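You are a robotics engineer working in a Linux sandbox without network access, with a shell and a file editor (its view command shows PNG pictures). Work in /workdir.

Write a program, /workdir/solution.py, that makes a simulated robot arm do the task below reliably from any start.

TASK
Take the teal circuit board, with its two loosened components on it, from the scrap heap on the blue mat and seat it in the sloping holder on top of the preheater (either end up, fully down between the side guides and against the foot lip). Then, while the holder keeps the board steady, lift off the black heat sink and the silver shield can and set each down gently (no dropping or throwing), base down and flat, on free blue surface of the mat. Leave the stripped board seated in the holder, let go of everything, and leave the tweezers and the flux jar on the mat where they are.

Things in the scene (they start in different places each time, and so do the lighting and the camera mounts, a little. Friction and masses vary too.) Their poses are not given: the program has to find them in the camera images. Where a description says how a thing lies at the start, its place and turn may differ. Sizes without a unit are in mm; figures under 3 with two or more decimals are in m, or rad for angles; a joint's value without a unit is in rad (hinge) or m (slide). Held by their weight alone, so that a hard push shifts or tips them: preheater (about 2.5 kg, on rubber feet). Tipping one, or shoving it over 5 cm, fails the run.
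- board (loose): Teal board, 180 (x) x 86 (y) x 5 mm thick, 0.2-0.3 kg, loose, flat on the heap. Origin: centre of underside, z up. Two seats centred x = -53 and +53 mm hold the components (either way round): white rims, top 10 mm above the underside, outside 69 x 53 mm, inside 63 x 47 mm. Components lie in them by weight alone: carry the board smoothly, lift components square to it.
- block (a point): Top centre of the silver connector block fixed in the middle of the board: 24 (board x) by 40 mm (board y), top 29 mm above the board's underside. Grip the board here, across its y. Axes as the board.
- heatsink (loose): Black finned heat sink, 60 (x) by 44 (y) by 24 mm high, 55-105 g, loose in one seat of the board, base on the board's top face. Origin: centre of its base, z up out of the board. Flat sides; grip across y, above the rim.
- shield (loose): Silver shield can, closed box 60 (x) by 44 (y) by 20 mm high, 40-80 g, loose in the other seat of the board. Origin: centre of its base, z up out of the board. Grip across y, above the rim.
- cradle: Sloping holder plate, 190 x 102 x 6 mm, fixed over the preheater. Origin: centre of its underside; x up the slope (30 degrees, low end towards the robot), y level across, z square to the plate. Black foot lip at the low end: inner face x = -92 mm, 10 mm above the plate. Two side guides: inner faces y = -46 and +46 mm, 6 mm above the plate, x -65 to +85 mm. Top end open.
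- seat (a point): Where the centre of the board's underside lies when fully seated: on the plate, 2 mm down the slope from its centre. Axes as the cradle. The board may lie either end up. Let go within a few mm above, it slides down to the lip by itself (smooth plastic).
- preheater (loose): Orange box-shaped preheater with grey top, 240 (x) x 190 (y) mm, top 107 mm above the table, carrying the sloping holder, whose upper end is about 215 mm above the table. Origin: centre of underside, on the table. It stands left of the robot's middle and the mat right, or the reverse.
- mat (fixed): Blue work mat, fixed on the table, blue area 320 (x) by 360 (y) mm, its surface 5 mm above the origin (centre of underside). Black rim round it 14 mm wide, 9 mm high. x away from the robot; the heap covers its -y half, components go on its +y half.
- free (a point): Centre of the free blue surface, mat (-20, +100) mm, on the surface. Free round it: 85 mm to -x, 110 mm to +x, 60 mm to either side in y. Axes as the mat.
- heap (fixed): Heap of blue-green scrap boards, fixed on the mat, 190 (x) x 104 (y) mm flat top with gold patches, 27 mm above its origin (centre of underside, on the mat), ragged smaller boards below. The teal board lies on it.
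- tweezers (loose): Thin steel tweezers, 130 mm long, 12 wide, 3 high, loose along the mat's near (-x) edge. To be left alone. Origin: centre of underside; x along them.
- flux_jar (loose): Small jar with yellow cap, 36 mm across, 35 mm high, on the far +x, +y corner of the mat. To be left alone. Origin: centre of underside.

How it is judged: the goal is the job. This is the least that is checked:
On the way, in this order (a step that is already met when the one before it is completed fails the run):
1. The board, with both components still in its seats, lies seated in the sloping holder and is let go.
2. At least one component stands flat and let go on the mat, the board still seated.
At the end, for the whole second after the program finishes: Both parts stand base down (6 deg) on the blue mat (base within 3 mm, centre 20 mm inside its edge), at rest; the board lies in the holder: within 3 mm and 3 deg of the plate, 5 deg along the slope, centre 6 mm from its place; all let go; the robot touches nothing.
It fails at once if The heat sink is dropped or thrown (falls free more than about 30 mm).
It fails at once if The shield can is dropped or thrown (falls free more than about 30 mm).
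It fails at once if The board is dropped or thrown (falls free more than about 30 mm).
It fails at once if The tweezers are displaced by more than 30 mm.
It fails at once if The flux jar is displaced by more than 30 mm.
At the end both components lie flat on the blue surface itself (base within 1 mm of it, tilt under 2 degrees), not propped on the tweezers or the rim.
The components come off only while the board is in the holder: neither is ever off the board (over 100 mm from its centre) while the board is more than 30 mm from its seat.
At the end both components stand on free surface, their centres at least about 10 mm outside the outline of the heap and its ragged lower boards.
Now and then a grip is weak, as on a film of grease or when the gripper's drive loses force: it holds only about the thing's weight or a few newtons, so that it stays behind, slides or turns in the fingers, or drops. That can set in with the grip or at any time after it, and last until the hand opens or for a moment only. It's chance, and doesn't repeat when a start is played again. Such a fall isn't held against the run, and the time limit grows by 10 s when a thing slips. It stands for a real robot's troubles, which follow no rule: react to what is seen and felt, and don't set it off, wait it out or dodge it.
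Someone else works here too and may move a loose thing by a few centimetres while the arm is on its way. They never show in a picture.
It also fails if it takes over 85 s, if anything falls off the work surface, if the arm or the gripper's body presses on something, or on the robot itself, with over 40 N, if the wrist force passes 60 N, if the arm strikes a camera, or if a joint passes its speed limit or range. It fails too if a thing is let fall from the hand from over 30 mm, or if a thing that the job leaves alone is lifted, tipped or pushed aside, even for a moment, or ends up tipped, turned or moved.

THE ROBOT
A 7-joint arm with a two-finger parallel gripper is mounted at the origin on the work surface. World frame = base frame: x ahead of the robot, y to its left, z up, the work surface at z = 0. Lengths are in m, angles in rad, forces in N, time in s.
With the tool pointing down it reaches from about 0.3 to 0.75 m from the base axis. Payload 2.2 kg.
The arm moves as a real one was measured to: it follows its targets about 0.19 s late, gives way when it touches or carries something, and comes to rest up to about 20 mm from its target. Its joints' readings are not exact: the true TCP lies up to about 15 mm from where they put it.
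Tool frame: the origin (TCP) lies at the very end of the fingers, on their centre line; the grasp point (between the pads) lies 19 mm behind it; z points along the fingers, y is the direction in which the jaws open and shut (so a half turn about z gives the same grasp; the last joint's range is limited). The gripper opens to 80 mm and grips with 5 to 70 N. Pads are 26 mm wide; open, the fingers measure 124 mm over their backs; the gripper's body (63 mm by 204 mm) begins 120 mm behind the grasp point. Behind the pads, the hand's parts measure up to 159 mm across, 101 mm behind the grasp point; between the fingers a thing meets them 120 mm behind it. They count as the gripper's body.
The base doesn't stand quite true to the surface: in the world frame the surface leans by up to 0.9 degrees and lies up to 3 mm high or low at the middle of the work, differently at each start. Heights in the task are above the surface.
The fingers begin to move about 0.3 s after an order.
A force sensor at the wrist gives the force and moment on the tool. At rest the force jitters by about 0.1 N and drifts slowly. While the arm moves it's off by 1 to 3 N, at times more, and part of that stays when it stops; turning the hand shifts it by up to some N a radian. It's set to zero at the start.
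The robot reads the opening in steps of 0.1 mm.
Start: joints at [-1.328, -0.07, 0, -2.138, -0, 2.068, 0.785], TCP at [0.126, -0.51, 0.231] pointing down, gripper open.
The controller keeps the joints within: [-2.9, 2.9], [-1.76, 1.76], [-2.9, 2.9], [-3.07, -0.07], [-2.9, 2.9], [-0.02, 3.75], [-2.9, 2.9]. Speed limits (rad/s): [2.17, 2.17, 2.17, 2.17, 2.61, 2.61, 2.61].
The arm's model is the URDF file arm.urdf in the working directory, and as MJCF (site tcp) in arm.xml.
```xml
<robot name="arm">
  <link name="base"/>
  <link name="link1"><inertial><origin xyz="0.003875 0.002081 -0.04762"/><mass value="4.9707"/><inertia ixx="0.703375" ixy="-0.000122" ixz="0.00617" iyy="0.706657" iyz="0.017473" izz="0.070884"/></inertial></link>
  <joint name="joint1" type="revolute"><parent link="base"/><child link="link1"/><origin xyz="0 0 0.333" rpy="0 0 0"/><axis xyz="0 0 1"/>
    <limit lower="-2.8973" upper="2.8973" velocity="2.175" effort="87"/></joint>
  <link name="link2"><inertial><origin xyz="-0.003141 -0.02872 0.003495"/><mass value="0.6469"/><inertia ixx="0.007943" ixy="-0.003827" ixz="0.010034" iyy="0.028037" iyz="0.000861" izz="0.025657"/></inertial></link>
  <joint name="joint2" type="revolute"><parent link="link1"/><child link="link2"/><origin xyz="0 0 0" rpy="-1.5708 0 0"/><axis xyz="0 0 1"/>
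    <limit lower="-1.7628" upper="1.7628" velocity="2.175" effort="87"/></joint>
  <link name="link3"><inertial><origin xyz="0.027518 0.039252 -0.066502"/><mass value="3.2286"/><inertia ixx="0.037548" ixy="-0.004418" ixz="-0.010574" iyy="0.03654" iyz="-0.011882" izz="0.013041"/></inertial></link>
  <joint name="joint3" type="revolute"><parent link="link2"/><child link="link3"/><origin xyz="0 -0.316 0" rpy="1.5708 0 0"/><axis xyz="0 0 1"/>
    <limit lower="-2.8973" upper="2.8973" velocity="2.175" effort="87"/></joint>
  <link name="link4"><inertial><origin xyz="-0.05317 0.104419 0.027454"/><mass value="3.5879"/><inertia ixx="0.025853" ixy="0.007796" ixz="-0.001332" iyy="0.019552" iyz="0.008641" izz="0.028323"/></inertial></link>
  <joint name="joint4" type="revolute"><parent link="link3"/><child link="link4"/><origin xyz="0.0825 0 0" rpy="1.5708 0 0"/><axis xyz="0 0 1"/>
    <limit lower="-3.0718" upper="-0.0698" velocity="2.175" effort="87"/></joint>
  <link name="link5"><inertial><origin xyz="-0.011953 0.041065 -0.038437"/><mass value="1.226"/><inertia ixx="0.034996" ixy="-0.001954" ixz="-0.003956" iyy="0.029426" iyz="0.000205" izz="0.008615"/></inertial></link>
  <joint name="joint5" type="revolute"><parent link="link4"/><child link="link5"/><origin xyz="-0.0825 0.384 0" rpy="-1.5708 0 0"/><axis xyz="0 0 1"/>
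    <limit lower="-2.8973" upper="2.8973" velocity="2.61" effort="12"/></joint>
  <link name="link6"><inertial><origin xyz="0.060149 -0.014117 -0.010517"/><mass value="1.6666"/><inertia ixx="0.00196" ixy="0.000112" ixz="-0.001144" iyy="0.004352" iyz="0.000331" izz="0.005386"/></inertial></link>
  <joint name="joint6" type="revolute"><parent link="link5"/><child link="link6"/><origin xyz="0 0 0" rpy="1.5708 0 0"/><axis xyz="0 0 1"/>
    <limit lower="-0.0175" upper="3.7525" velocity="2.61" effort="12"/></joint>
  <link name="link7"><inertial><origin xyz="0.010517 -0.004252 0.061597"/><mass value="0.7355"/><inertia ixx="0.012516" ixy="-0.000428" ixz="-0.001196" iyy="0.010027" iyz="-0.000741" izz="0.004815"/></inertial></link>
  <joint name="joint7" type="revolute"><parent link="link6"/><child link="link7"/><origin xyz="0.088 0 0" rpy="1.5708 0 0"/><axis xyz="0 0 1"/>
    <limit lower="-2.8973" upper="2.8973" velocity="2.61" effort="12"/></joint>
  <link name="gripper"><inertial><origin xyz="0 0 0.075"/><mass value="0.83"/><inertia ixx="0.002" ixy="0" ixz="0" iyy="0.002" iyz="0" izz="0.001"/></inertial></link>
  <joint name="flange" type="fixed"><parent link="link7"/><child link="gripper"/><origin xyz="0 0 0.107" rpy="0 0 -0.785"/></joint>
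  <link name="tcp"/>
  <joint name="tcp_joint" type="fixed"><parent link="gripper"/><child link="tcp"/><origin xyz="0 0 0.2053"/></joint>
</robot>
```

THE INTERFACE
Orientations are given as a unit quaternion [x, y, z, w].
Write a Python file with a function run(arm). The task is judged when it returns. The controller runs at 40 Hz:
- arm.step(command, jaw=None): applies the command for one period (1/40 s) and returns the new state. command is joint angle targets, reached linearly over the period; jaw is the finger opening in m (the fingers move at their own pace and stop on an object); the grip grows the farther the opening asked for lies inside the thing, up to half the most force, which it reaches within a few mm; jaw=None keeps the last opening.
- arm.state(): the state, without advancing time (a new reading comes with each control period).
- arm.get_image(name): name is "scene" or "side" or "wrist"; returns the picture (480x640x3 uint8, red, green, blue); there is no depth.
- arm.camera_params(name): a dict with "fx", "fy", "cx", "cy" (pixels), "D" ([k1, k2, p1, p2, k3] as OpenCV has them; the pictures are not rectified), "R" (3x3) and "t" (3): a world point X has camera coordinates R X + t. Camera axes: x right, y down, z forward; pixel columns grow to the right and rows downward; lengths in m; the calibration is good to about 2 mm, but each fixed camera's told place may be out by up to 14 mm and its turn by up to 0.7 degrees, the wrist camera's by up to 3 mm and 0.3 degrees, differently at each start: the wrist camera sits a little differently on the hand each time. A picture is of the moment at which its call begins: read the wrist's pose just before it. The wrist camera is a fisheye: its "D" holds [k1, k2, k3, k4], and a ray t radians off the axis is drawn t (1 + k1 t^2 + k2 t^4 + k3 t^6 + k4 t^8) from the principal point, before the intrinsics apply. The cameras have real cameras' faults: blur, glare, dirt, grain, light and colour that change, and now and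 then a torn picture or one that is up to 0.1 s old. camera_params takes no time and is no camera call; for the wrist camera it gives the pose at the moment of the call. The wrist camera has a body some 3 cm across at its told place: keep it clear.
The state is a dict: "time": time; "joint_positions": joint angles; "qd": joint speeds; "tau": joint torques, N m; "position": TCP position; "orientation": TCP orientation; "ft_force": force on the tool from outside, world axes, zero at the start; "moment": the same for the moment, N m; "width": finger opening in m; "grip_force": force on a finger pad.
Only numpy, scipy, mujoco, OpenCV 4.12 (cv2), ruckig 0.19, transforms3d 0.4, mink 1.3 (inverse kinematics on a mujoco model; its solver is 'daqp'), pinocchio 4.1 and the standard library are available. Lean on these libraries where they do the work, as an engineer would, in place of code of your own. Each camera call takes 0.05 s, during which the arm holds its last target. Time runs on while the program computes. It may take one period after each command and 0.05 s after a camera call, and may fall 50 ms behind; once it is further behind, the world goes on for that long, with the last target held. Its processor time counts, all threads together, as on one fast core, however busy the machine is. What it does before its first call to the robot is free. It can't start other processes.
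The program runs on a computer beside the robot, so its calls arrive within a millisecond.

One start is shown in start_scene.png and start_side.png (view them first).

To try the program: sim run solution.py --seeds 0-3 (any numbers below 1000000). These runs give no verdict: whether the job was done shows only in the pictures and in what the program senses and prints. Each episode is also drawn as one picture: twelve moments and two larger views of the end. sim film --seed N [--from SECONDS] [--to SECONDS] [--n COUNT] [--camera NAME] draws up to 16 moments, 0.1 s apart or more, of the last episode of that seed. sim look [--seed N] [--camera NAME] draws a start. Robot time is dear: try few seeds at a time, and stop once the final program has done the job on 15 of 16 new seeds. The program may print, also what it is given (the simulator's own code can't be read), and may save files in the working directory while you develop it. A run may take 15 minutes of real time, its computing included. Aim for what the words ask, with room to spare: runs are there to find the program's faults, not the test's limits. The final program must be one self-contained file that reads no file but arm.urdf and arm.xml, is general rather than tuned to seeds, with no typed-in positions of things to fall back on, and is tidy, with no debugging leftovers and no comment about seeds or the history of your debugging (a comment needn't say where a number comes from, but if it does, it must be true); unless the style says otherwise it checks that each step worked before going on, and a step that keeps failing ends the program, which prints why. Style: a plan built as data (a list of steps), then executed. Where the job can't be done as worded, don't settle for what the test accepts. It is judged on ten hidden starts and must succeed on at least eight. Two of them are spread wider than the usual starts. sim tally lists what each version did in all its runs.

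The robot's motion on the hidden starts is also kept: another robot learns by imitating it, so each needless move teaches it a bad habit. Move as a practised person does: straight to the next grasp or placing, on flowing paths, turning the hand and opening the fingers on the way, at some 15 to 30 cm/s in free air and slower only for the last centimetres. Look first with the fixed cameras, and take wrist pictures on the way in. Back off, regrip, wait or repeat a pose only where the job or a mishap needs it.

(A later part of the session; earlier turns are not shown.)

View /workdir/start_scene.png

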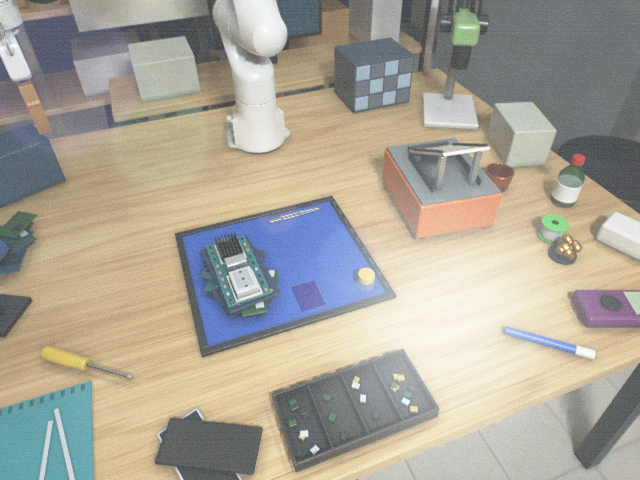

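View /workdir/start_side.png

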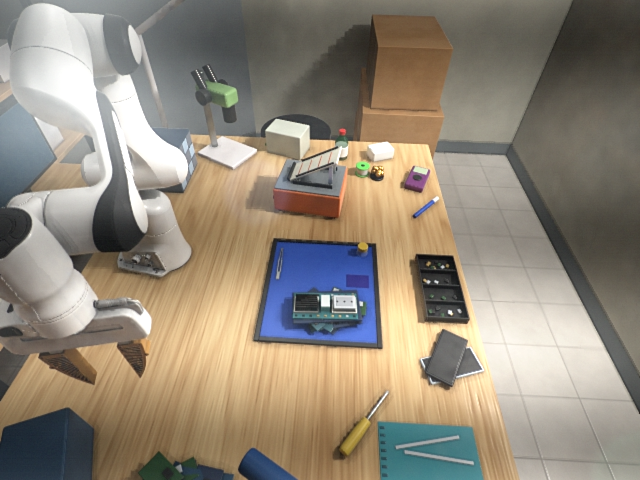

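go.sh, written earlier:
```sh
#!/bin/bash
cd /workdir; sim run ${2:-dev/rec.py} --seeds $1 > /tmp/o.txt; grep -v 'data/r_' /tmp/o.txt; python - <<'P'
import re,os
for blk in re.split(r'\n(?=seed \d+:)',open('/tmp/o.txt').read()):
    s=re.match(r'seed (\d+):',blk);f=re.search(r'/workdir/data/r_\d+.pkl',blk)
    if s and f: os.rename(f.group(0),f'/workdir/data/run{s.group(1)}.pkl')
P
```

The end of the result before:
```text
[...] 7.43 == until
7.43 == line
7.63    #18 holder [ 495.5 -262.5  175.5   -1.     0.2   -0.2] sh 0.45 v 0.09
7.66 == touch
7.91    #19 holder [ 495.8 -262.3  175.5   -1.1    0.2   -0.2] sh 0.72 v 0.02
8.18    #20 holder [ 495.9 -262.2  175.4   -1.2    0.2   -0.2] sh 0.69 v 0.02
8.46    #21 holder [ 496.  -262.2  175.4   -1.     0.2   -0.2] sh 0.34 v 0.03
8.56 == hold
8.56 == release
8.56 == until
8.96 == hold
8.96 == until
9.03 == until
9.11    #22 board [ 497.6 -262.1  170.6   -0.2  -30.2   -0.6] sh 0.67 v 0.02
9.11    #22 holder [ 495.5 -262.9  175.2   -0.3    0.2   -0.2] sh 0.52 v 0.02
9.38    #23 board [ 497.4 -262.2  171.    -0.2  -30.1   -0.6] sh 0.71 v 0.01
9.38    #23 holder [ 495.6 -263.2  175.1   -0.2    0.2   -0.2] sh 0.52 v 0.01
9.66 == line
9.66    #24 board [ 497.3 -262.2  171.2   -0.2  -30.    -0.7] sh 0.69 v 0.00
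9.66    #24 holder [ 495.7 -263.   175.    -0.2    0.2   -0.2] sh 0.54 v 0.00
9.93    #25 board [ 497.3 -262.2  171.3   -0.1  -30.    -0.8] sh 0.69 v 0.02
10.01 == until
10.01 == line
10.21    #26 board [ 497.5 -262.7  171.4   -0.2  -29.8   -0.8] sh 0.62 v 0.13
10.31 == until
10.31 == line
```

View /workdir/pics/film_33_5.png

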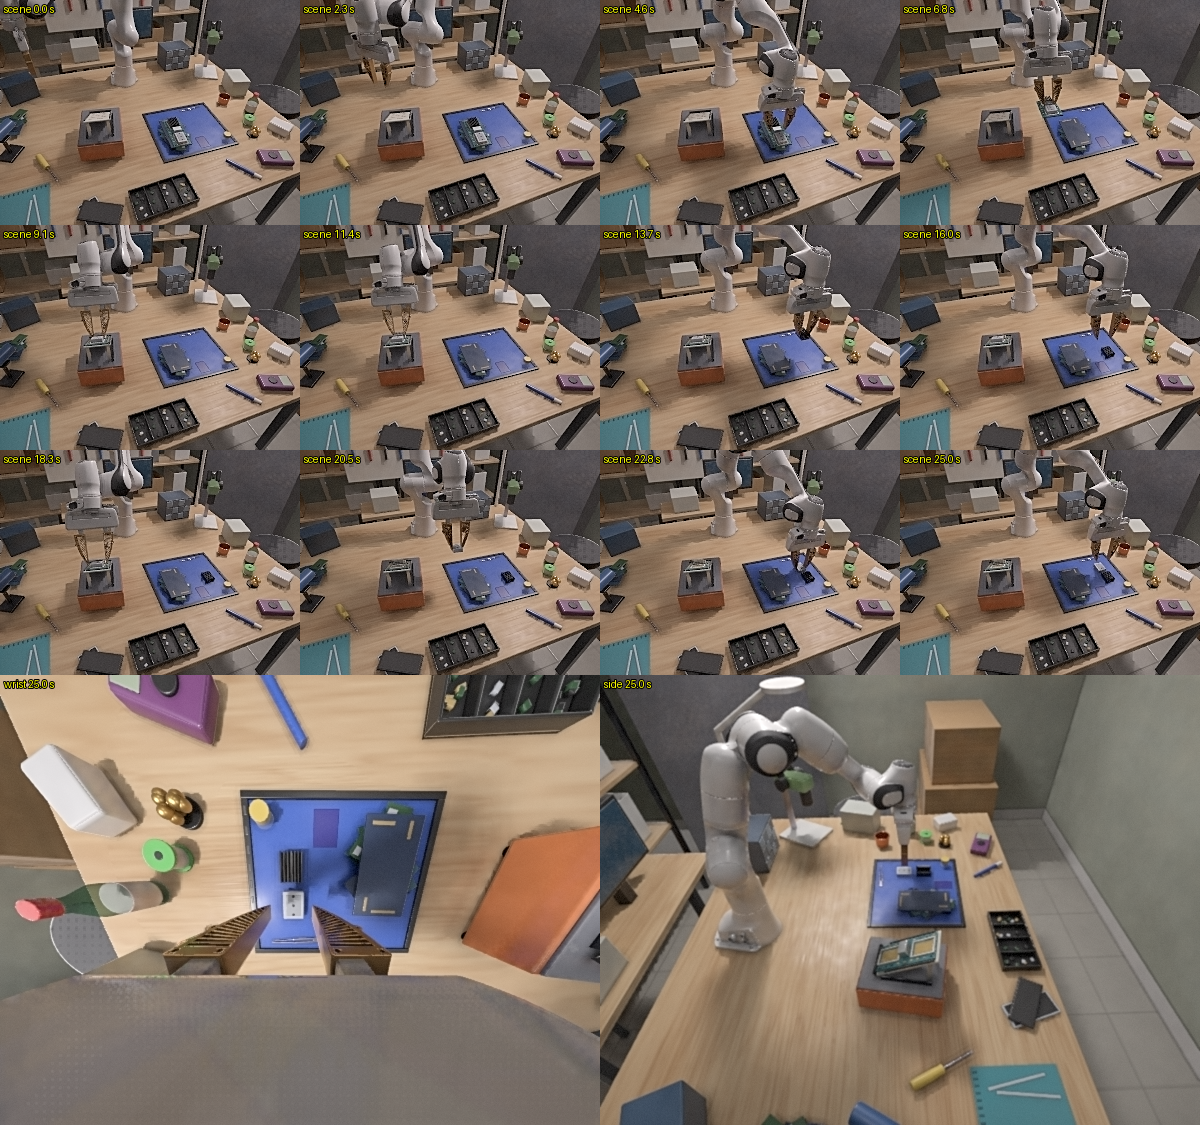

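```bash
cd /workdir; export OMP_NUM_THREADS=1; cat > dev/replay.py <<'E'
from util import *
import solution as S
def load(sd):
    L=pickle.load(open(f'/workdir/data/run{sd}.pkl','rb'));st=L['steps'];ts=np.array([s['time'] for s in st]);P=np.array([s['position'] for s in st]);tr=np.r_[0,np.cumsum(np.linalg.norm(np.diff(P,axis=0),axis=1))]
    seq={};boards=[]
    for f in L['fits']:
        if f['name']=='holder' and f['pic'] not in seq: seq[f['pic']]=f
    first=min(i for i,f in seq.items() if f['held']!='board')
    B=[f for f in L['fits'] if f['name']=='board' and first<=f['pic']<=first+3 and f['share']>.6]
    truth=matrix(np.median([numbers(f['pose']) for f in B],0))
    return [(Picture(*L['pics'][i][1]),f,L['pics'][i][0],np.interp(L['pics'][i][0],ts,tr)) for i,f in seq.items() if i<=first],truth
def replay(D,pr=False):
    out=[]
    for sd,(seq,truth) in D.items():
        j=Job();h=j.hand;T=Track(seq[0][1]['scene']['holder']);row=[]
        for pic,f,t,tr in seq:
            h.state=dict(time=t);h.speed=f['speed'];h.travelled=tr;j.riding=f['riding'];j.held=None
            j.tracks={k:Track(v) for k,v in f['scene'].items() if k not in j.riding};j.tracks['holder']=T
            list(j.sight(pic,'holder'));e=show(inv(T.pose@SLOPE)@truth);row.append('%.1f/%.1f/%.1f%s'%(*e[:3],'!' if T.surprise==np.inf else ''))
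        if pr: print(sd,' '.join(row[-9:]))
        out.append(e[[0,2]])
    print('   x',np.array(out)[:,0],' z',np.array(out)[:,1])
if __name__=='__main__':
    D={sd:load(sd) for sd in map(int,sys.argv[1].split(','))};replay(D,True)
    if len(sys.argv)>2:
      for sg in(1.5,4):
        for vz in(0,1):
          S.COVERED=np.array([sg,20,sg,.1,.1,10])*UNITS;print(sg,vz)
          if vz:
            d=twists(y=(8,1),z=(8,2),yaw=(2,.5));d[:,0]=-d[:,2]*.5;d[:,2]*=.866;S.NEARBY_LEVEL[0]=d
          else: S.NEARBY_LEVEL[0]=twists(y=(10, 1), yaw=(3, .5))
          replay(D,True)
E
python dev/replay.py 1,2,3,4,5,6,900 x
```

```text
1 -7.2/-1.2/-0.6 -5.7/-0.7/-1.9 -3.7/0.4/-3.0 -0.6/0.7/-4.8 -0.6/0.5/-4.7 -0.8/0.2/-4.6 -0.8/0.2/-4.6 -0.8/0.2/-4.6! -0.5/0.7/-4.5
2 -1.1/0.7/-1.9 -1.0/0.7/-1.9 -1.1/0.6/-1.9 -1.1/0.5/-1.9 -1.1/0.4/-1.9 -1.1/0.5/-2.0 -1.1/0.7/-1.9 -1.1/0.7/-1.9 -0.9/0.9/-2.0
3 -4.8/0.5/-0.4 -3.9/0.8/-0.9 -0.9/1.4/-2.6 -1.5/1.2/-2.3 -1.4/1.9/-2.4 -1.5/2.0/-2.3 -1.4/2.1/-2.3 -1.1/2.0/-2.3 -0.8/2.1/-2.4
4 2.1/3.3/-2.7 1.9/2.5/-2.4 1.2/1.6/-2.2 0.6/1.4/-1.8 0.5/1.8/-1.6 0.5/1.8/-1.6 0.5/1.9/-1.5 0.4/1.8/-1.5 0.3/2.1/-1.4
5 -4.6/1.3/1.2 -3.9/1.1/-1.3 -2.7/1.5/-2.0 -1.8/1.3/-2.1 -1.8/1.3/-2.1! -1.8/1.2/-2.0 -1.9/1.2/-1.9 -1.5/1.2/-1.9 -1.0/1.4/-1.8
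6 2.5/1.4/-2.0 1.7/0.8/-2.0 1.5/0.4/-1.9 0.3/-0.3/-1.2 0.2/-0.1/-1.3 0.2/0.3/-1.2 0.3/0.3/-1.1 0.1/0.2/-1.0 -0.1/0.5/-1.0
900 0.1/-1.7/-3.9! -0.4/0.8/-3.6 -0.4/0.5/-3.3 -0.4/0.5/-3.2 -0.5/-0.1/-3.0 -0.5/-0.1/-2.9 -0.5/-0.2/-2.8 -0.5/-0.2/-2.7 -0.4/-0.0/-2.5
   x [-0.5 -0.9 -0.8  0.3 -1.  -0.1 -0.4]  z [-4.5 -2.  -2.4 -1.4 -1.8 -1.  -2.5]
1.5 0
1 -7.2/-1.2/-0.6 -5.7/-0.7/-1.9 -3.8/0.6/-2.4 -1.4/1.1/-2.0 -0.9/1.5/-0.8 -1.1/0.5/-1.4 -1.1/0.5/-1.8 -0.8/0.8/-1.5 -0.6/0.9/-1.4
2 -1.0/0.7/-2.4 -0.9/0.7/-2.4 -1.0/0.7/-2.4 -1.0/0.6/-2.5 -1.1/0.4/-2.4 -1.0/0.6/-2.4 -1.0/0.7/-2.1 -1.0/0.7/-2.0 -0.9/0.9/-2.1
3 -4.8/0.5/-0.4 -3.9/0.9/-0.6 -1.8/1.7/-0.2 -2.2/2.1/0.5 -2.0/1.9/0.4 -0.1/1.5/-0.7 -0.2/1.8/-0.9 -0.6/1.5/-0.8 -0.6/1.7/-1.0
4 2.1/3.3/-2.7 1.6/2.6/-2.6 0.4/1.5/-1.8 0.3/1.4/-1.9 0.4/1.7/-1.3 0.4/1.8/-1.4 0.5/1.8/-1.2 0.3/1.8/-1.2 0.1/2.0/-1.1
5 -4.6/1.3/1.2 -3.9/1.1/-1.3 -2.9/1.7/-1.0 -1.6/2.0/0.2 -1.3/1.9/0.9 -1.1/1.3/0.1 -1.0/1.3/-0.1 -1.0/1.3/-0.2 -0.8/1.3/-0.4
6 2.5/1.4/-2.0 1.7/0.8/-2.0 1.2/0.4/-2.0 0.5/-0.3/-1.5 0.0/-0.1/-1.5 0.4/0.3/-0.9 0.6/0.3/-0.8 0.1/0.3/-0.7 -0.3/0.5/-0.8
900 -1.2/-1.3/-0.4 -0.4/-0.8/0.4 -0.1/-0.4/0.7 -0.2/-0.6/0.9 -0.0/-0.6/0.8 -0.0/-0.5/0.8 -0.4/-0.6/0.8 -0.8/-0.6/0.9 -0.9/-0.6/0.9
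   x [-0.6 -0.9 -0.6  0.1 -0.8 -0.3 -0.9]  z [-1.4 -2.1 -1.  -1.1 -0.4 -0.8  0.9]
1.5 1
1 -7.2/-1.2/-0.6 -5.7/-0.7/-1.9 -3.7/0.4/-3.0 -1.6/1.7/1.0 -1.0/1.6/0.4 -1.1/0.3/-2.5 -1.0/0.8/-1.1 -1.0/1.1/0.4 -0.7/0.9/-1.0
2 -1.0/0.7/-1.8 -1.0/0.7/-1.9 -1.1/0.6/-2.0 -1.1/0.5/-2.0 -1.0/0.4/-2.3 -1.0/0.5/-2.3 -1.0/0.7/-2.0 -1.0/0.7/-2.0 -0.9/0.9/-2.0
3 -4.8/0.5/-0.4 -4.4/0.4/-1.3 -2.0/2.4/2.9 -1.5/2.6/2.4 -17.0/3.2/11.4 -3.3/1.4/3.5 0.9/2.0/-1.0 -0.3/1.6/-1.0 -0.5/1.7/-1.1
4 2.1/3.3/-2.7 1.6/2.5/-2.1 0.3/1.5/-1.6 0.2/1.4/-1.8 0.2/1.7/-0.6 0.3/1.7/-1.0 0.4/1.8/-0.9 0.2/1.8/-1.1 -0.2/2.2/-2.3
5 -4.6/1.3/1.2 -3.9/1.1/-1.3 -2.7/0.1/-6.3 -2.5/-2.1/-2.7 -0.6/2.2/3.9 -0.6/1.2/-1.0 -0.6/1.2/-0.8 -0.8/1.2/-0.8 -0.7/1.3/-0.8
6 2.5/1.4/-2.0 1.7/0.8/-2.0 1.2/0.3/-1.4 0.6/-0.5/-2.2 -0.0/-0.2/-1.2 0.1/0.3/-0.1 0.4/0.3/-0.2 -0.1/0.3/-0.3 -0.3/0.5/-0.5
900 -1.8/-1.2/2.2 -1.3/-1.1/1.9 -0.4/-0.5/0.8 -0.6/-0.2/-0.6 -0.4/-0.5/0.6 -0.3/-0.5/0.6 -0.6/-0.6/0.7 -0.9/-0.6/0.8 -0.9/-0.6/0.8
   x [-0.7 -0.9 -0.5 -0.2 -0.7 -0.3 -0.9]  z [-1.  -2.  -1.1 -2.3 -0.8 -0.5  0.8]
4 0
1 -7.2/-1.2/-0.6 -5.7/-0.7/-1.9 -3.7/0.5/-2.8 -1.3/1.5/-0.3 -0.9/1.6/0.8 -0.7/1.6/1.1 -0.2/1.5/1.3 -0.5/1.5/1.0 -0.7/1.1/0.9
2 -1.0/0.7/-2.0 -1.0/0.7/-2.1 -1.0/0.6/-2.2 -1.0/0.6/-2.2 -1.1/0.4/-2.2 -1.0/0.5/-2.2 -1.0/0.7/-1.9 -1.0/0.7/-1.9 -0.9/0.9/-2.0
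3 -4.8/0.5/-0.4 -4.0/0.6/-1.2 -1.6/2.1/1.6 -1.9/2.0/4.3 -0.1/2.0/-1.9 -0.0/1.6/-0.9 -0.1/1.9/-1.3 -0.5/1.6/-0.9 -0.5/1.8/-1.4
4 2.1/3.3/-2.7 1.4/2.8/-2.7 0.1/1.5/-1.2 0.2/1.4/-1.7 0.3/1.7/-1.0 0.4/1.8/-1.3 0.5/1.8/-1.1 0.3/1.8/-1.2 -0.0/2.0/-1.0
5 -4.6/1.3/1.2 -3.9/1.1/-1.3 -2.8/1.7/-0.9 -1.7/2.2/1.8 -1.9/2.0/2.3 -0.8/1.2/-1.2 -0.7/1.3/-0.8 -0.9/1.3/-0.5 -0.7/1.3/-0.7
6 2.5/1.4/-2.0 1.7/0.8/-2.0 1.1/0.4/-1.9 0.1/-0.3/-0.7 -0.3/-0.1/-1.0 0.6/0.4/-0.6 0.7/0.4/-0.5 0.0/0.3/-0.5 -0.3/0.5/-0.7
900 -1.8/-1.2/2.1 -0.7/-1.0/1.5 -0.1/-0.5/1.1 -0.3/-0.6/1.3 -0.0/-0.6/1.0 0.0/-0.6/1.0 -0.5/-0.6/1.1 -0.8/-0.7/1.2 -0.9/-0.7/0.9
   x [-0.7 -0.9 -0.5 -0.  -0.7 -0.3 -0.9]  z [ 0.9 -2.  -1.4 -1.  -0.7 -0.7  0.9]
4 1
1 -7.2/-1.2/-0.6 -5.7/-0.7/-1.9 -3.7/0.2/-3.9 -1.4/1.8/1.9 -1.0/1.6/1.3 -1.2/0.2/-3.2 -1.1/0.3/-2.8 -0.7/1.2/-0.1 -0.7/0.9/-0.1
2 -1.0/0.7/-2.0 -1.0/0.7/-2.1 -1.0/0.6/-2.2 -1.0/0.6/-2.2 -1.1/0.4/-2.2 -1.0/0.5/-2.2 -1.0/0.7/-1.9 -1.0/0.7/-1.9 -0.9/0.9/-2.0
3 -4.8/0.5/-0.4 -4.2/0.5/-1.4 -1.7/2.4/3.1 -2.0/2.1/4.8 -2.0/2.1/4.8! -3.7/1.7/-0.8 -2.7/1.9/-1.0 -1.3/1.4/-0.4 -0.7/1.8/-1.2
4 2.1/3.3/-2.7 2.6/1.7/0.2 0.1/1.3/-1.0 0.2/1.3/-1.9 0.2/1.7/-0.9 0.3/1.8/-1.3 0.4/1.8/-1.0 0.2/1.8/-1.2 -0.0/2.0/-1.0
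5 -4.6/1.3/1.2 -3.9/1.1/-1.3 -2.7/1.1/-2.9 -1.7/2.2/2.1 -1.4/2.0/2.0 -0.6/1.2/-1.4 -0.6/1.3/-0.9 -0.9/1.3/-0.5 -0.7/1.3/-0.8
6 2.5/1.4/-2.0 1.7/0.8/-2.0 1.1/0.4/-1.8 0.2/-0.3/-1.0 -0.3/-0.1/-1.1 0.5/0.4/-0.5 0.7/0.4/-0.5 0.0/0.3/-0.5 -0.3/0.5/-0.7
900 -1.8/-1.2/1.9 -0.7/-1.0/1.5 -0.0/-0.5/0.9 -0.5/-0.3/-0.3 -0.1/-0.5/0.5 0.0/-0.5/0.6 -0.4/-0.6/0.8 -0.9/-0.7/1.0 -0.9/-0.6/0.8
   x [-0.7 -0.9 -0.7 -0.  -0.7 -0.3 -0.9]  z [-0.1 -2.  -1.2 -1.  -0.8 -0.7  0.8]
```

```bash
cd /workdir; export OMP_NUM_THREADS=1; sed -i 's/COVERED = np.array(\[.7, 20, .5,/COVERED = np.array([1.5, 20, 1.5,/' solution.py; sed -i 's/row\[-9:\]/row[:11]/' dev/replay.py; python dev/replay.py 1,2,3,4,5,6,900; python dev/ov.py "2:17,18,19,20,21,22" x; python - <<'E'
import sys;sys.path.insert(0,'dev')
from util import *
L=pickle.load(open('data/run2.pkl','rb'))
for f in L['fits']:
    if f['name']=='holder' and f['pic']<23: print(f['pic'],show(f['scene']['holder']),show(f['pose']),f['share'])
E
```

View /workdir/pics/o.png

```text
1 -8.2/-1.8/-0.2 -7.2/-1.2/-0.6 -5.7/-0.7/-1.9 -3.8/0.6/-2.4 -1.4/1.1/-2.0 -0.9/1.5/-0.8 -1.1/0.5/-1.4 -1.1/0.5/-1.8 -0.8/0.8/-1.5 -0.6/0.9/-1.4
2 17.6/-1.5/-9.2 17.6/-1.5/-9.2! 16.9/-4.2/-9.6 14.8/-6.9/-10.3 14.4/-6.7/-10.8 4.9/-2.5/-8.3 -0.5/-0.7/-5.2 -0.6/0.2/-4.2 -0.7/0.1/-3.9 -0.8/0.4/-3.1 -1.0/0.7/-2.4
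3 -6.7/-0.2/0.9 -5.8/0.3/0.4 -4.8/0.5/-0.4 -3.9/0.9/-0.6 -1.8/1.7/-0.2 -2.2/2.1/0.5 -2.0/1.9/0.4 -0.1/1.5/-0.7 -0.2/1.8/-0.9 -0.6/1.5/-0.8 -0.6/1.7/-1.0
4 5.3/2.5/0.1 3.9/2.2/-0.4 2.1/3.3/-2.7 1.6/2.6/-2.6 0.4/1.5/-1.8 0.3/1.4/-1.9 0.4/1.7/-1.3 0.4/1.8/-1.4 0.5/1.8/-1.2 0.3/1.8/-1.2 0.1/2.0/-1.1
5 -5.3/0.5/1.6 -4.6/1.3/1.2 -3.9/1.1/-1.3 -2.9/1.7/-1.0 -1.6/2.0/0.2 -1.3/1.9/0.9 -1.1/1.3/0.1 -1.0/1.3/-0.1 -1.0/1.3/-0.2 -0.8/1.3/-0.4
6 3.5/2.0/-1.7 2.5/1.4/-2.0 1.7/0.8/-2.0 1.2/0.4/-2.0 0.5/-0.3/-1.5 0.0/-0.1/-1.5 0.4/0.3/-0.9 0.6/0.3/-0.8 0.1/0.3/-0.7 -0.3/0.5/-0.8
900 5.6/1.3/-0.9 4.3/1.5/-1.4 3.4/1.8/-2.0 0.7/3.0/-4.1 -0.4/-0.8/-1.3 -1.2/-1.3/-0.4 -0.4/-0.8/0.4 -0.1/-0.4/0.7 -0.2/-0.6/0.9 -0.0/-0.6/0.8 -0.0/-0.5/0.8
   x [-0.6 -0.9 -0.6  0.1 -0.8 -0.3 -0.9]  z [-1.4 -2.1 -1.  -1.1 -0.4 -0.8  0.9]
18 [440.8 248.6 168.6  -8.2   0.    0. ] [440.9 247.2 170.2  -9.   -0.3  -0.2] 0.5177209154481882
18 [440.9 249.6 168.6  -8.2   0.    0. ] [440.9 247.3 170.2  -9.   -0.3  -0.2] 0.5300381436745073
18 [442.1 250.4 165.6  -9.2   0.    0. ] [440.9 247.3 170.2  -9.   -0.3  -0.2] 0.5300381436745073
19 [441.1 256.7 174.6 -11.2   0.    0. ] [438.8 250.9 180.1  -9.3  -0.    0. ] 0.20828538550057535
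19 [441.1 256.7 174.6 -11.2   0.    0. ] [438.8 250.9 180.1  -9.3  -0.    0. ] 0.20828538550057535
19 [441.4 258.6 165.6 -10.2   0.    0. ] [438.3 247.5 179.7  -9.6   0.1   0. ] 0.36158488585673054
20 [443.7 254.2 165.6 -12.2   0.    0. ] [443.8 253.  165.7 -11.5   0.    0. ] 0.44705882352941173
20 [445.5 252.9 165.6  -6.2   0.    0. ] [445.8 253.1 165.6  -7.    0.    0. ] 0.6092929292929293
20 [444.5 253.1 165.6 -11.2   0.    0. ] [444.3 252.8 165.6 -10.7   0.    0. ] 0.40537084398976986
21 [445.4 250.1 165.6  -6.5   0.    0. ] [445.4 250.1 165.6  -9.4   0.    0. ] 0.22916666666666666
21 [449.5 250.6 165.6  -6.5   0.    0. ] [449.4 249.6 165.6  -9.7   0.    0. ] 0.6680308136735676
21 [449.2 248.6 165.6  -8.    0.    0. ] [449.4 249.6 165.6  -9.8   0.    0. ] 0.6935483870967742
22 [449.4 249.6 165.6  -9.7   0.    0. ] [449.6 249.  165.8  -9.6   0.    0. ] 0.6392050935751495
22 [450.4 249.4 165.6  -9.7   0.    0. ] [450.  248.9 165.6  -9.6   0.    0. ] 0.6392050935751495
22 [450.4 249.4 165.6  -9.7   0.    0. ] [450.  248.9 165.6  -9.6   0.    0. ] 0.6392050935751495
```

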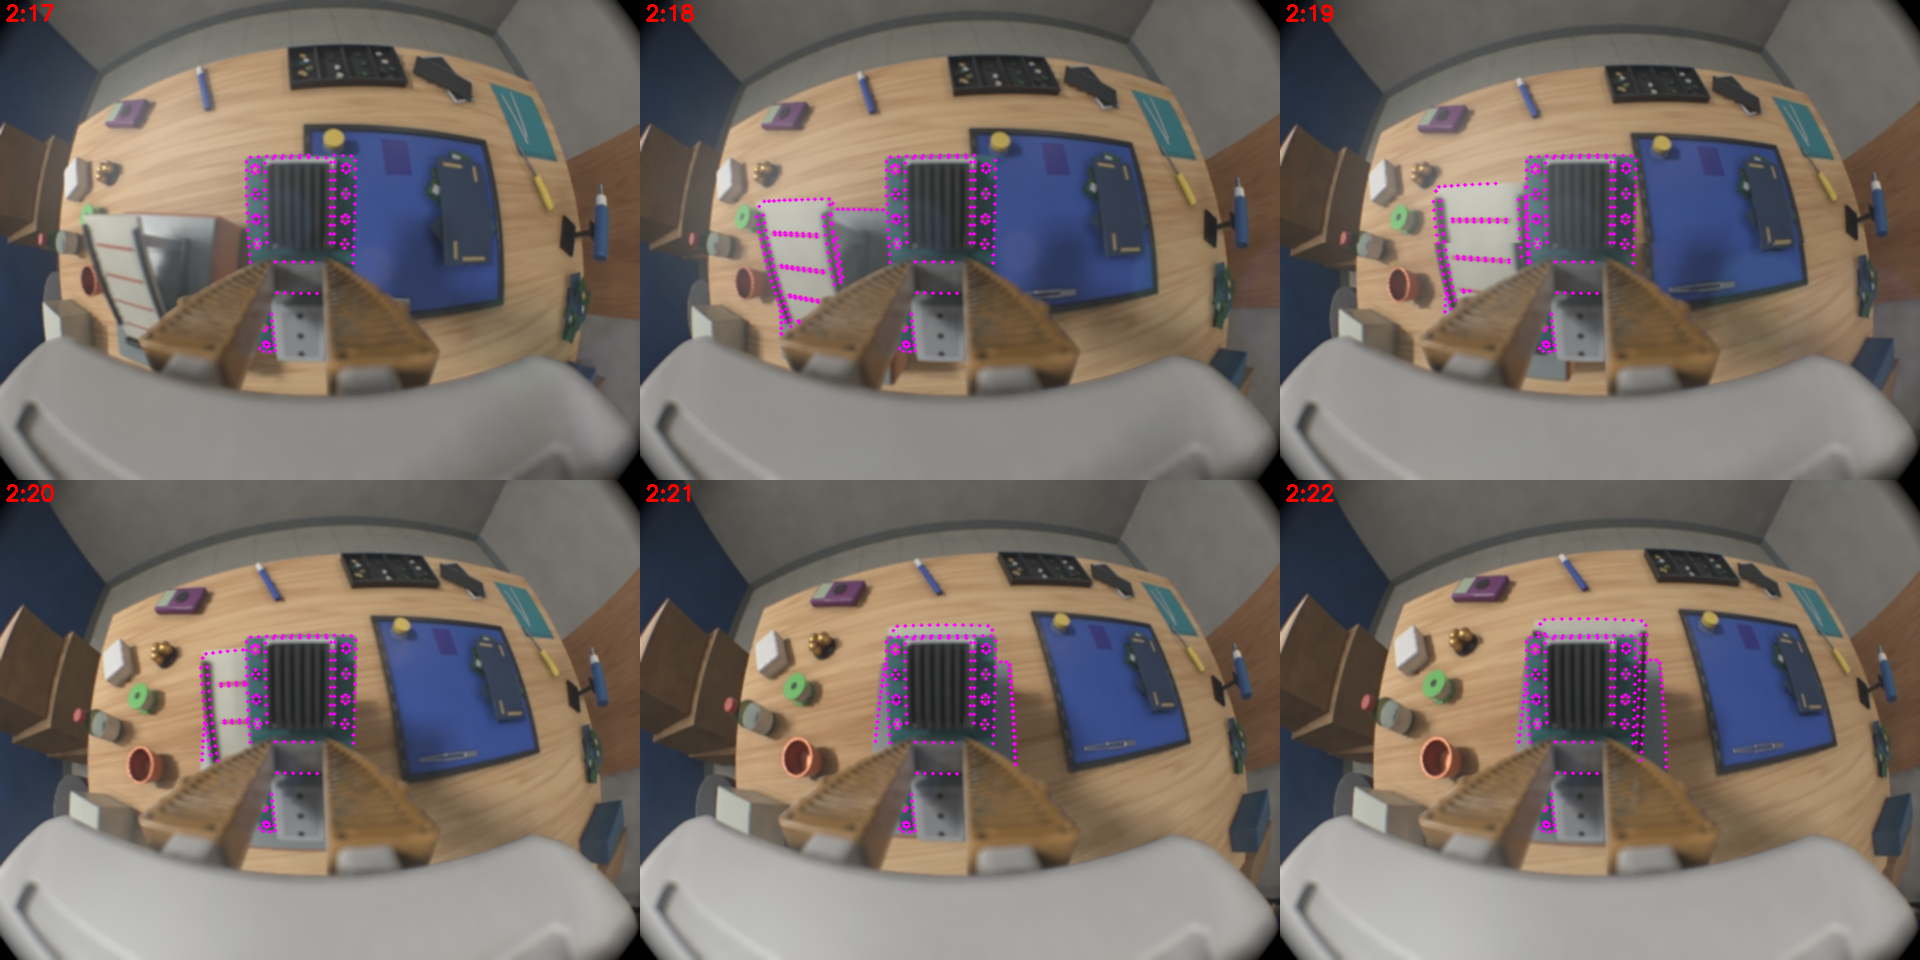

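```bash
cd /workdir; export OMP_NUM_THREADS=1; python - <<'E'
import sys;sys.path.insert(0,'dev');from ed import edit
edit(("        if share < MATCH + 0.14 * moved:","        if share < MATCH + moved * (0.14 if track.sightings else 0.06):"),
("        covered = name == 'holder' and np.linalg.norm((inv(track.pose) @ poses['board'])[:2, 3]) < 0.07","        covered = (name == 'holder' and track.sightings\n                   and np.linalg.norm((inv(track.pose) @ poses['board'])[:2, 3]) < 0.07)"),
("min(z, 0.33)","min(1.25 * z, 0.33)"),
("[:20]] + [self.origin]","[:20]] + [self.origin]"),
("                self.lost = landmark\n","                self.lost, self.origin, self.seat_of = landmark, track.pose, None\n"),
("NEARBY if name == 'board' else NEARBY_LEVEL, FALLEN)","TILTED if name == 'board' else NEARBY_LEVEL, FALLEN)"),
("SLIPPED = ","TILTED = [twists(x=(6, 3), y=(6, 2), z=(12, 6), roll=(16, 8), pitch=(10, 5)), *NEARBY]\nSLIPPED = "),
("        elif name != 'board' and self.on_free_surface(name):\n","        elif self.belongs(name):\n"),
("""    def on_free_surface(self, name):
""","""    def belongs(self, name):
        \"\"\"Whether the board lies in its seat, or a component stands on free surface of the mat.\"\"\"
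        if name == 'board':
            return np.all(np.abs(self.misfit()) < (4.5, 4.5, 5, 3, 2.2, 2.2))
"""),
("not self.on_free_surface(name)","not self.belongs(name)"),
("""    def lies_seated(self):
        seen = all(self.tracks[name].recent(self.hand) for name in ('board', 'holder'))
        return seen and np.all(np.abs(self.misfit()) < (4.5, 4.5, 4.5, 3, 2.2, 2.2))

""",""),
("        if not hand.until(self.lies_seated, 1.2, each=self.watch(name, 'holder')):","        board = self.tracks[name]\n        if not hand.until(lambda: board.recent(hand) and self.belongs(name), 1.2, each=self.watch(name, 'holder')):"),
)
E
python dev/replay.py 1,2,3,4,5,6,900 | tail -1; python dev/t11.py | cut -c1-90
cat > dev/inj.py <<'E'
import sys;sys.path.insert(0,'/workdir/dev');sys.path.insert(0,'/workdir')
import numpy as np, rec, solution as S
CASES={}
exec(open('/workdir/dev/cases.py').read())
class Arm:
    def __init__(s,a): s.a=a;s.t0=None;s.n=0;s.g=False;s.tg=None;s.fired=False
    def __getattr__(s,k): return getattr(s.a,k)
    def step(s,q,jaw=None):
        st=s.a.state();t=st['time']
        if st['grip_force']>30 and not s.g: s.g=True;s.n+=1;s.tg=t
        if jaw>.06: s.g=False
        if not s.fired and s.n==GRIP and s.g and t>s.tg+AFTER: s.fired=True;s.t0=t
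        if s.t0 and t<s.t0+.3: jaw=.052
        return s.a.step(q,jaw)
def run(arm): rec.run(Arm(arm))
E
echo "GRIP,AFTER=2,0.25" > dev/cases.py; dev/go.sh 7 dev/inj.py; echo "GRIP,AFTER=3,1.5" > dev/cases.py; dev/go.sh 8 dev/inj.py;  echo "GRIP,AFTER=1,0.3" > dev/cases.py; dev/go.sh 9 dev/inj.py
```

```text
   x [-0.6 -0.9 -0.6  0.1 -0.8 -0.3 -0.9]  z [-1.4 -2.1 -1.  -1.1 -0.4 -0.8  0.9]
900 12 board True [ 528.3 -300.9   41.4   13.3   -0.3   -0.6] set() 1.00 [(0.7, 0.72000002
900 13 board True [ 528.2 -301.5   41.6   13.1    0.2   -0.2] set() 1.01 [(0.6, 0.69999998
900 14 board True [ 528.2 -301.8   42.9   13.1   -0.4    0.1] set() 1.04 [(0.64, 0.6800000
3 38 heatsink False [ 633.6 -187.9  283.8   -5.8  -30.6   -0.1] set() 0.60 [(0.0, 0.039999
3 39 heatsink False [ 635.3 -249.5  266.5   -6.   -31.6   -0.2] set() 0.55 [(0.0, 0.620000
900 59 shield True [487.5 -89.3  12.1  -4.5   0.3   0.5] {'shield'} 0.66 [(0.0, 0.0, [470.
900 58 heatsink True [560.2 -85.2  11.8  -4.5  -0.7   0.1] {'heatsink'} 0.64 [(0.59, 0.889
2 57 heatsink True [569.5 -67.5   8.8  -3.6  -0.8   0. ] {'heatsink'} 0.67 [(0.0, 0.490000
3 52 heatsink True [619.4 280.8  12.6   2.   -1.5   0.2] {'heatsink'} 0.69 [(0.0, 0.419999
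2 58 shield True [489.  -59.6   7.9  -3.6   0.3   0.2] {'shield'} 0.62 [(0.05, 0.660000026
3 53 shield True [543.2 277.6  11.4   2.6  -0.4   0.4] {'shield'} 0.62 [(0.07, 0.670000016
seed 7: ran (25.15 s, 0.92 s of it while the program computed)
  peaks (forces smoothed over 0.04 s; joint_speed as a share of its limit): {'wrist_N': 8.03, 'joint_speed': 0.57}
  printed:
    contact [ 3.9 -0.3 -1.1 -0.3 -0.1 -0.1]
    seated [-0.6 -0.5 -2.   0.5 -0.3 -0.2]
    contact [ 36.7 102.3  12.9   0.   -0.2   0.2]
    likeness 0.8196052
    contact [-41.7 101.4   8.1  -0.1  -0.2   0.1]
    likeness 0.74703264
    Done: the board is seated and both components stand on the mat.
seed 7 drawn, picture: /workdir/pics/film_34_7.png
1 run
seed 8: ran (24.76 s, 0.96 s of it while the program computed)
  peaks (forces smoothed over 0.04 s; joint_speed as a share of its limit): {'wrist_N': 9.35, 'joint_speed': 0.46}; upsets: ['preheater was moved 16 mm at 8.5 s']
  printed:
    8.7 s: the holder has been moved
    contact [ 3.7 -0.3 -0.2  0.  -0.1  0. ]
    seated [-0.6  0.9 -0.9  0.1 -0.3  0.1]
    contact [ 36.2 100.9   3.7  -0.1  -0.1   0.1]
    likeness 0.7724393
    contact [-42.1 100.1   5.2   0.1  -0.1   0.2]
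    likeness 0.68503046
    Done: the board is seated and both components stand on the mat.
seed 8 drawn, picture: /workdir/pics/film_35_8.png
1 run
seed 9: ran (31.67 s, 2.19 s of it while the program computed)
  peaks (forces smoothed over 0.04 s; joint_speed as a share of its limit): {'wrist_N': 7.06, 'joint_speed': 0.49}; upsets: ['preheater was moved 22 mm at 13.7 s']
  printed:
    6.3 s: the board slipped out of the fingers
    13.8 s: the board came down on a guide or the lip
    contact [ 4.   0.1 -0.6 -0.2  0.  -0. ]
    seated [-1.1 -1.  -1.   0.1 -0.2 -0.2]
    contact [ 37.  100.1  12.2  -0.   -0.1   0. ]
    likeness 0.695795
    contact [-41.2 100.6   6.3  -0.1  -0.2   0. ]
    likeness 0.49892434
    Done: the board is seated and both components stand on the mat.
seed 9 drawn, picture: /workdir/pics/film_36_9.png
1 run
```

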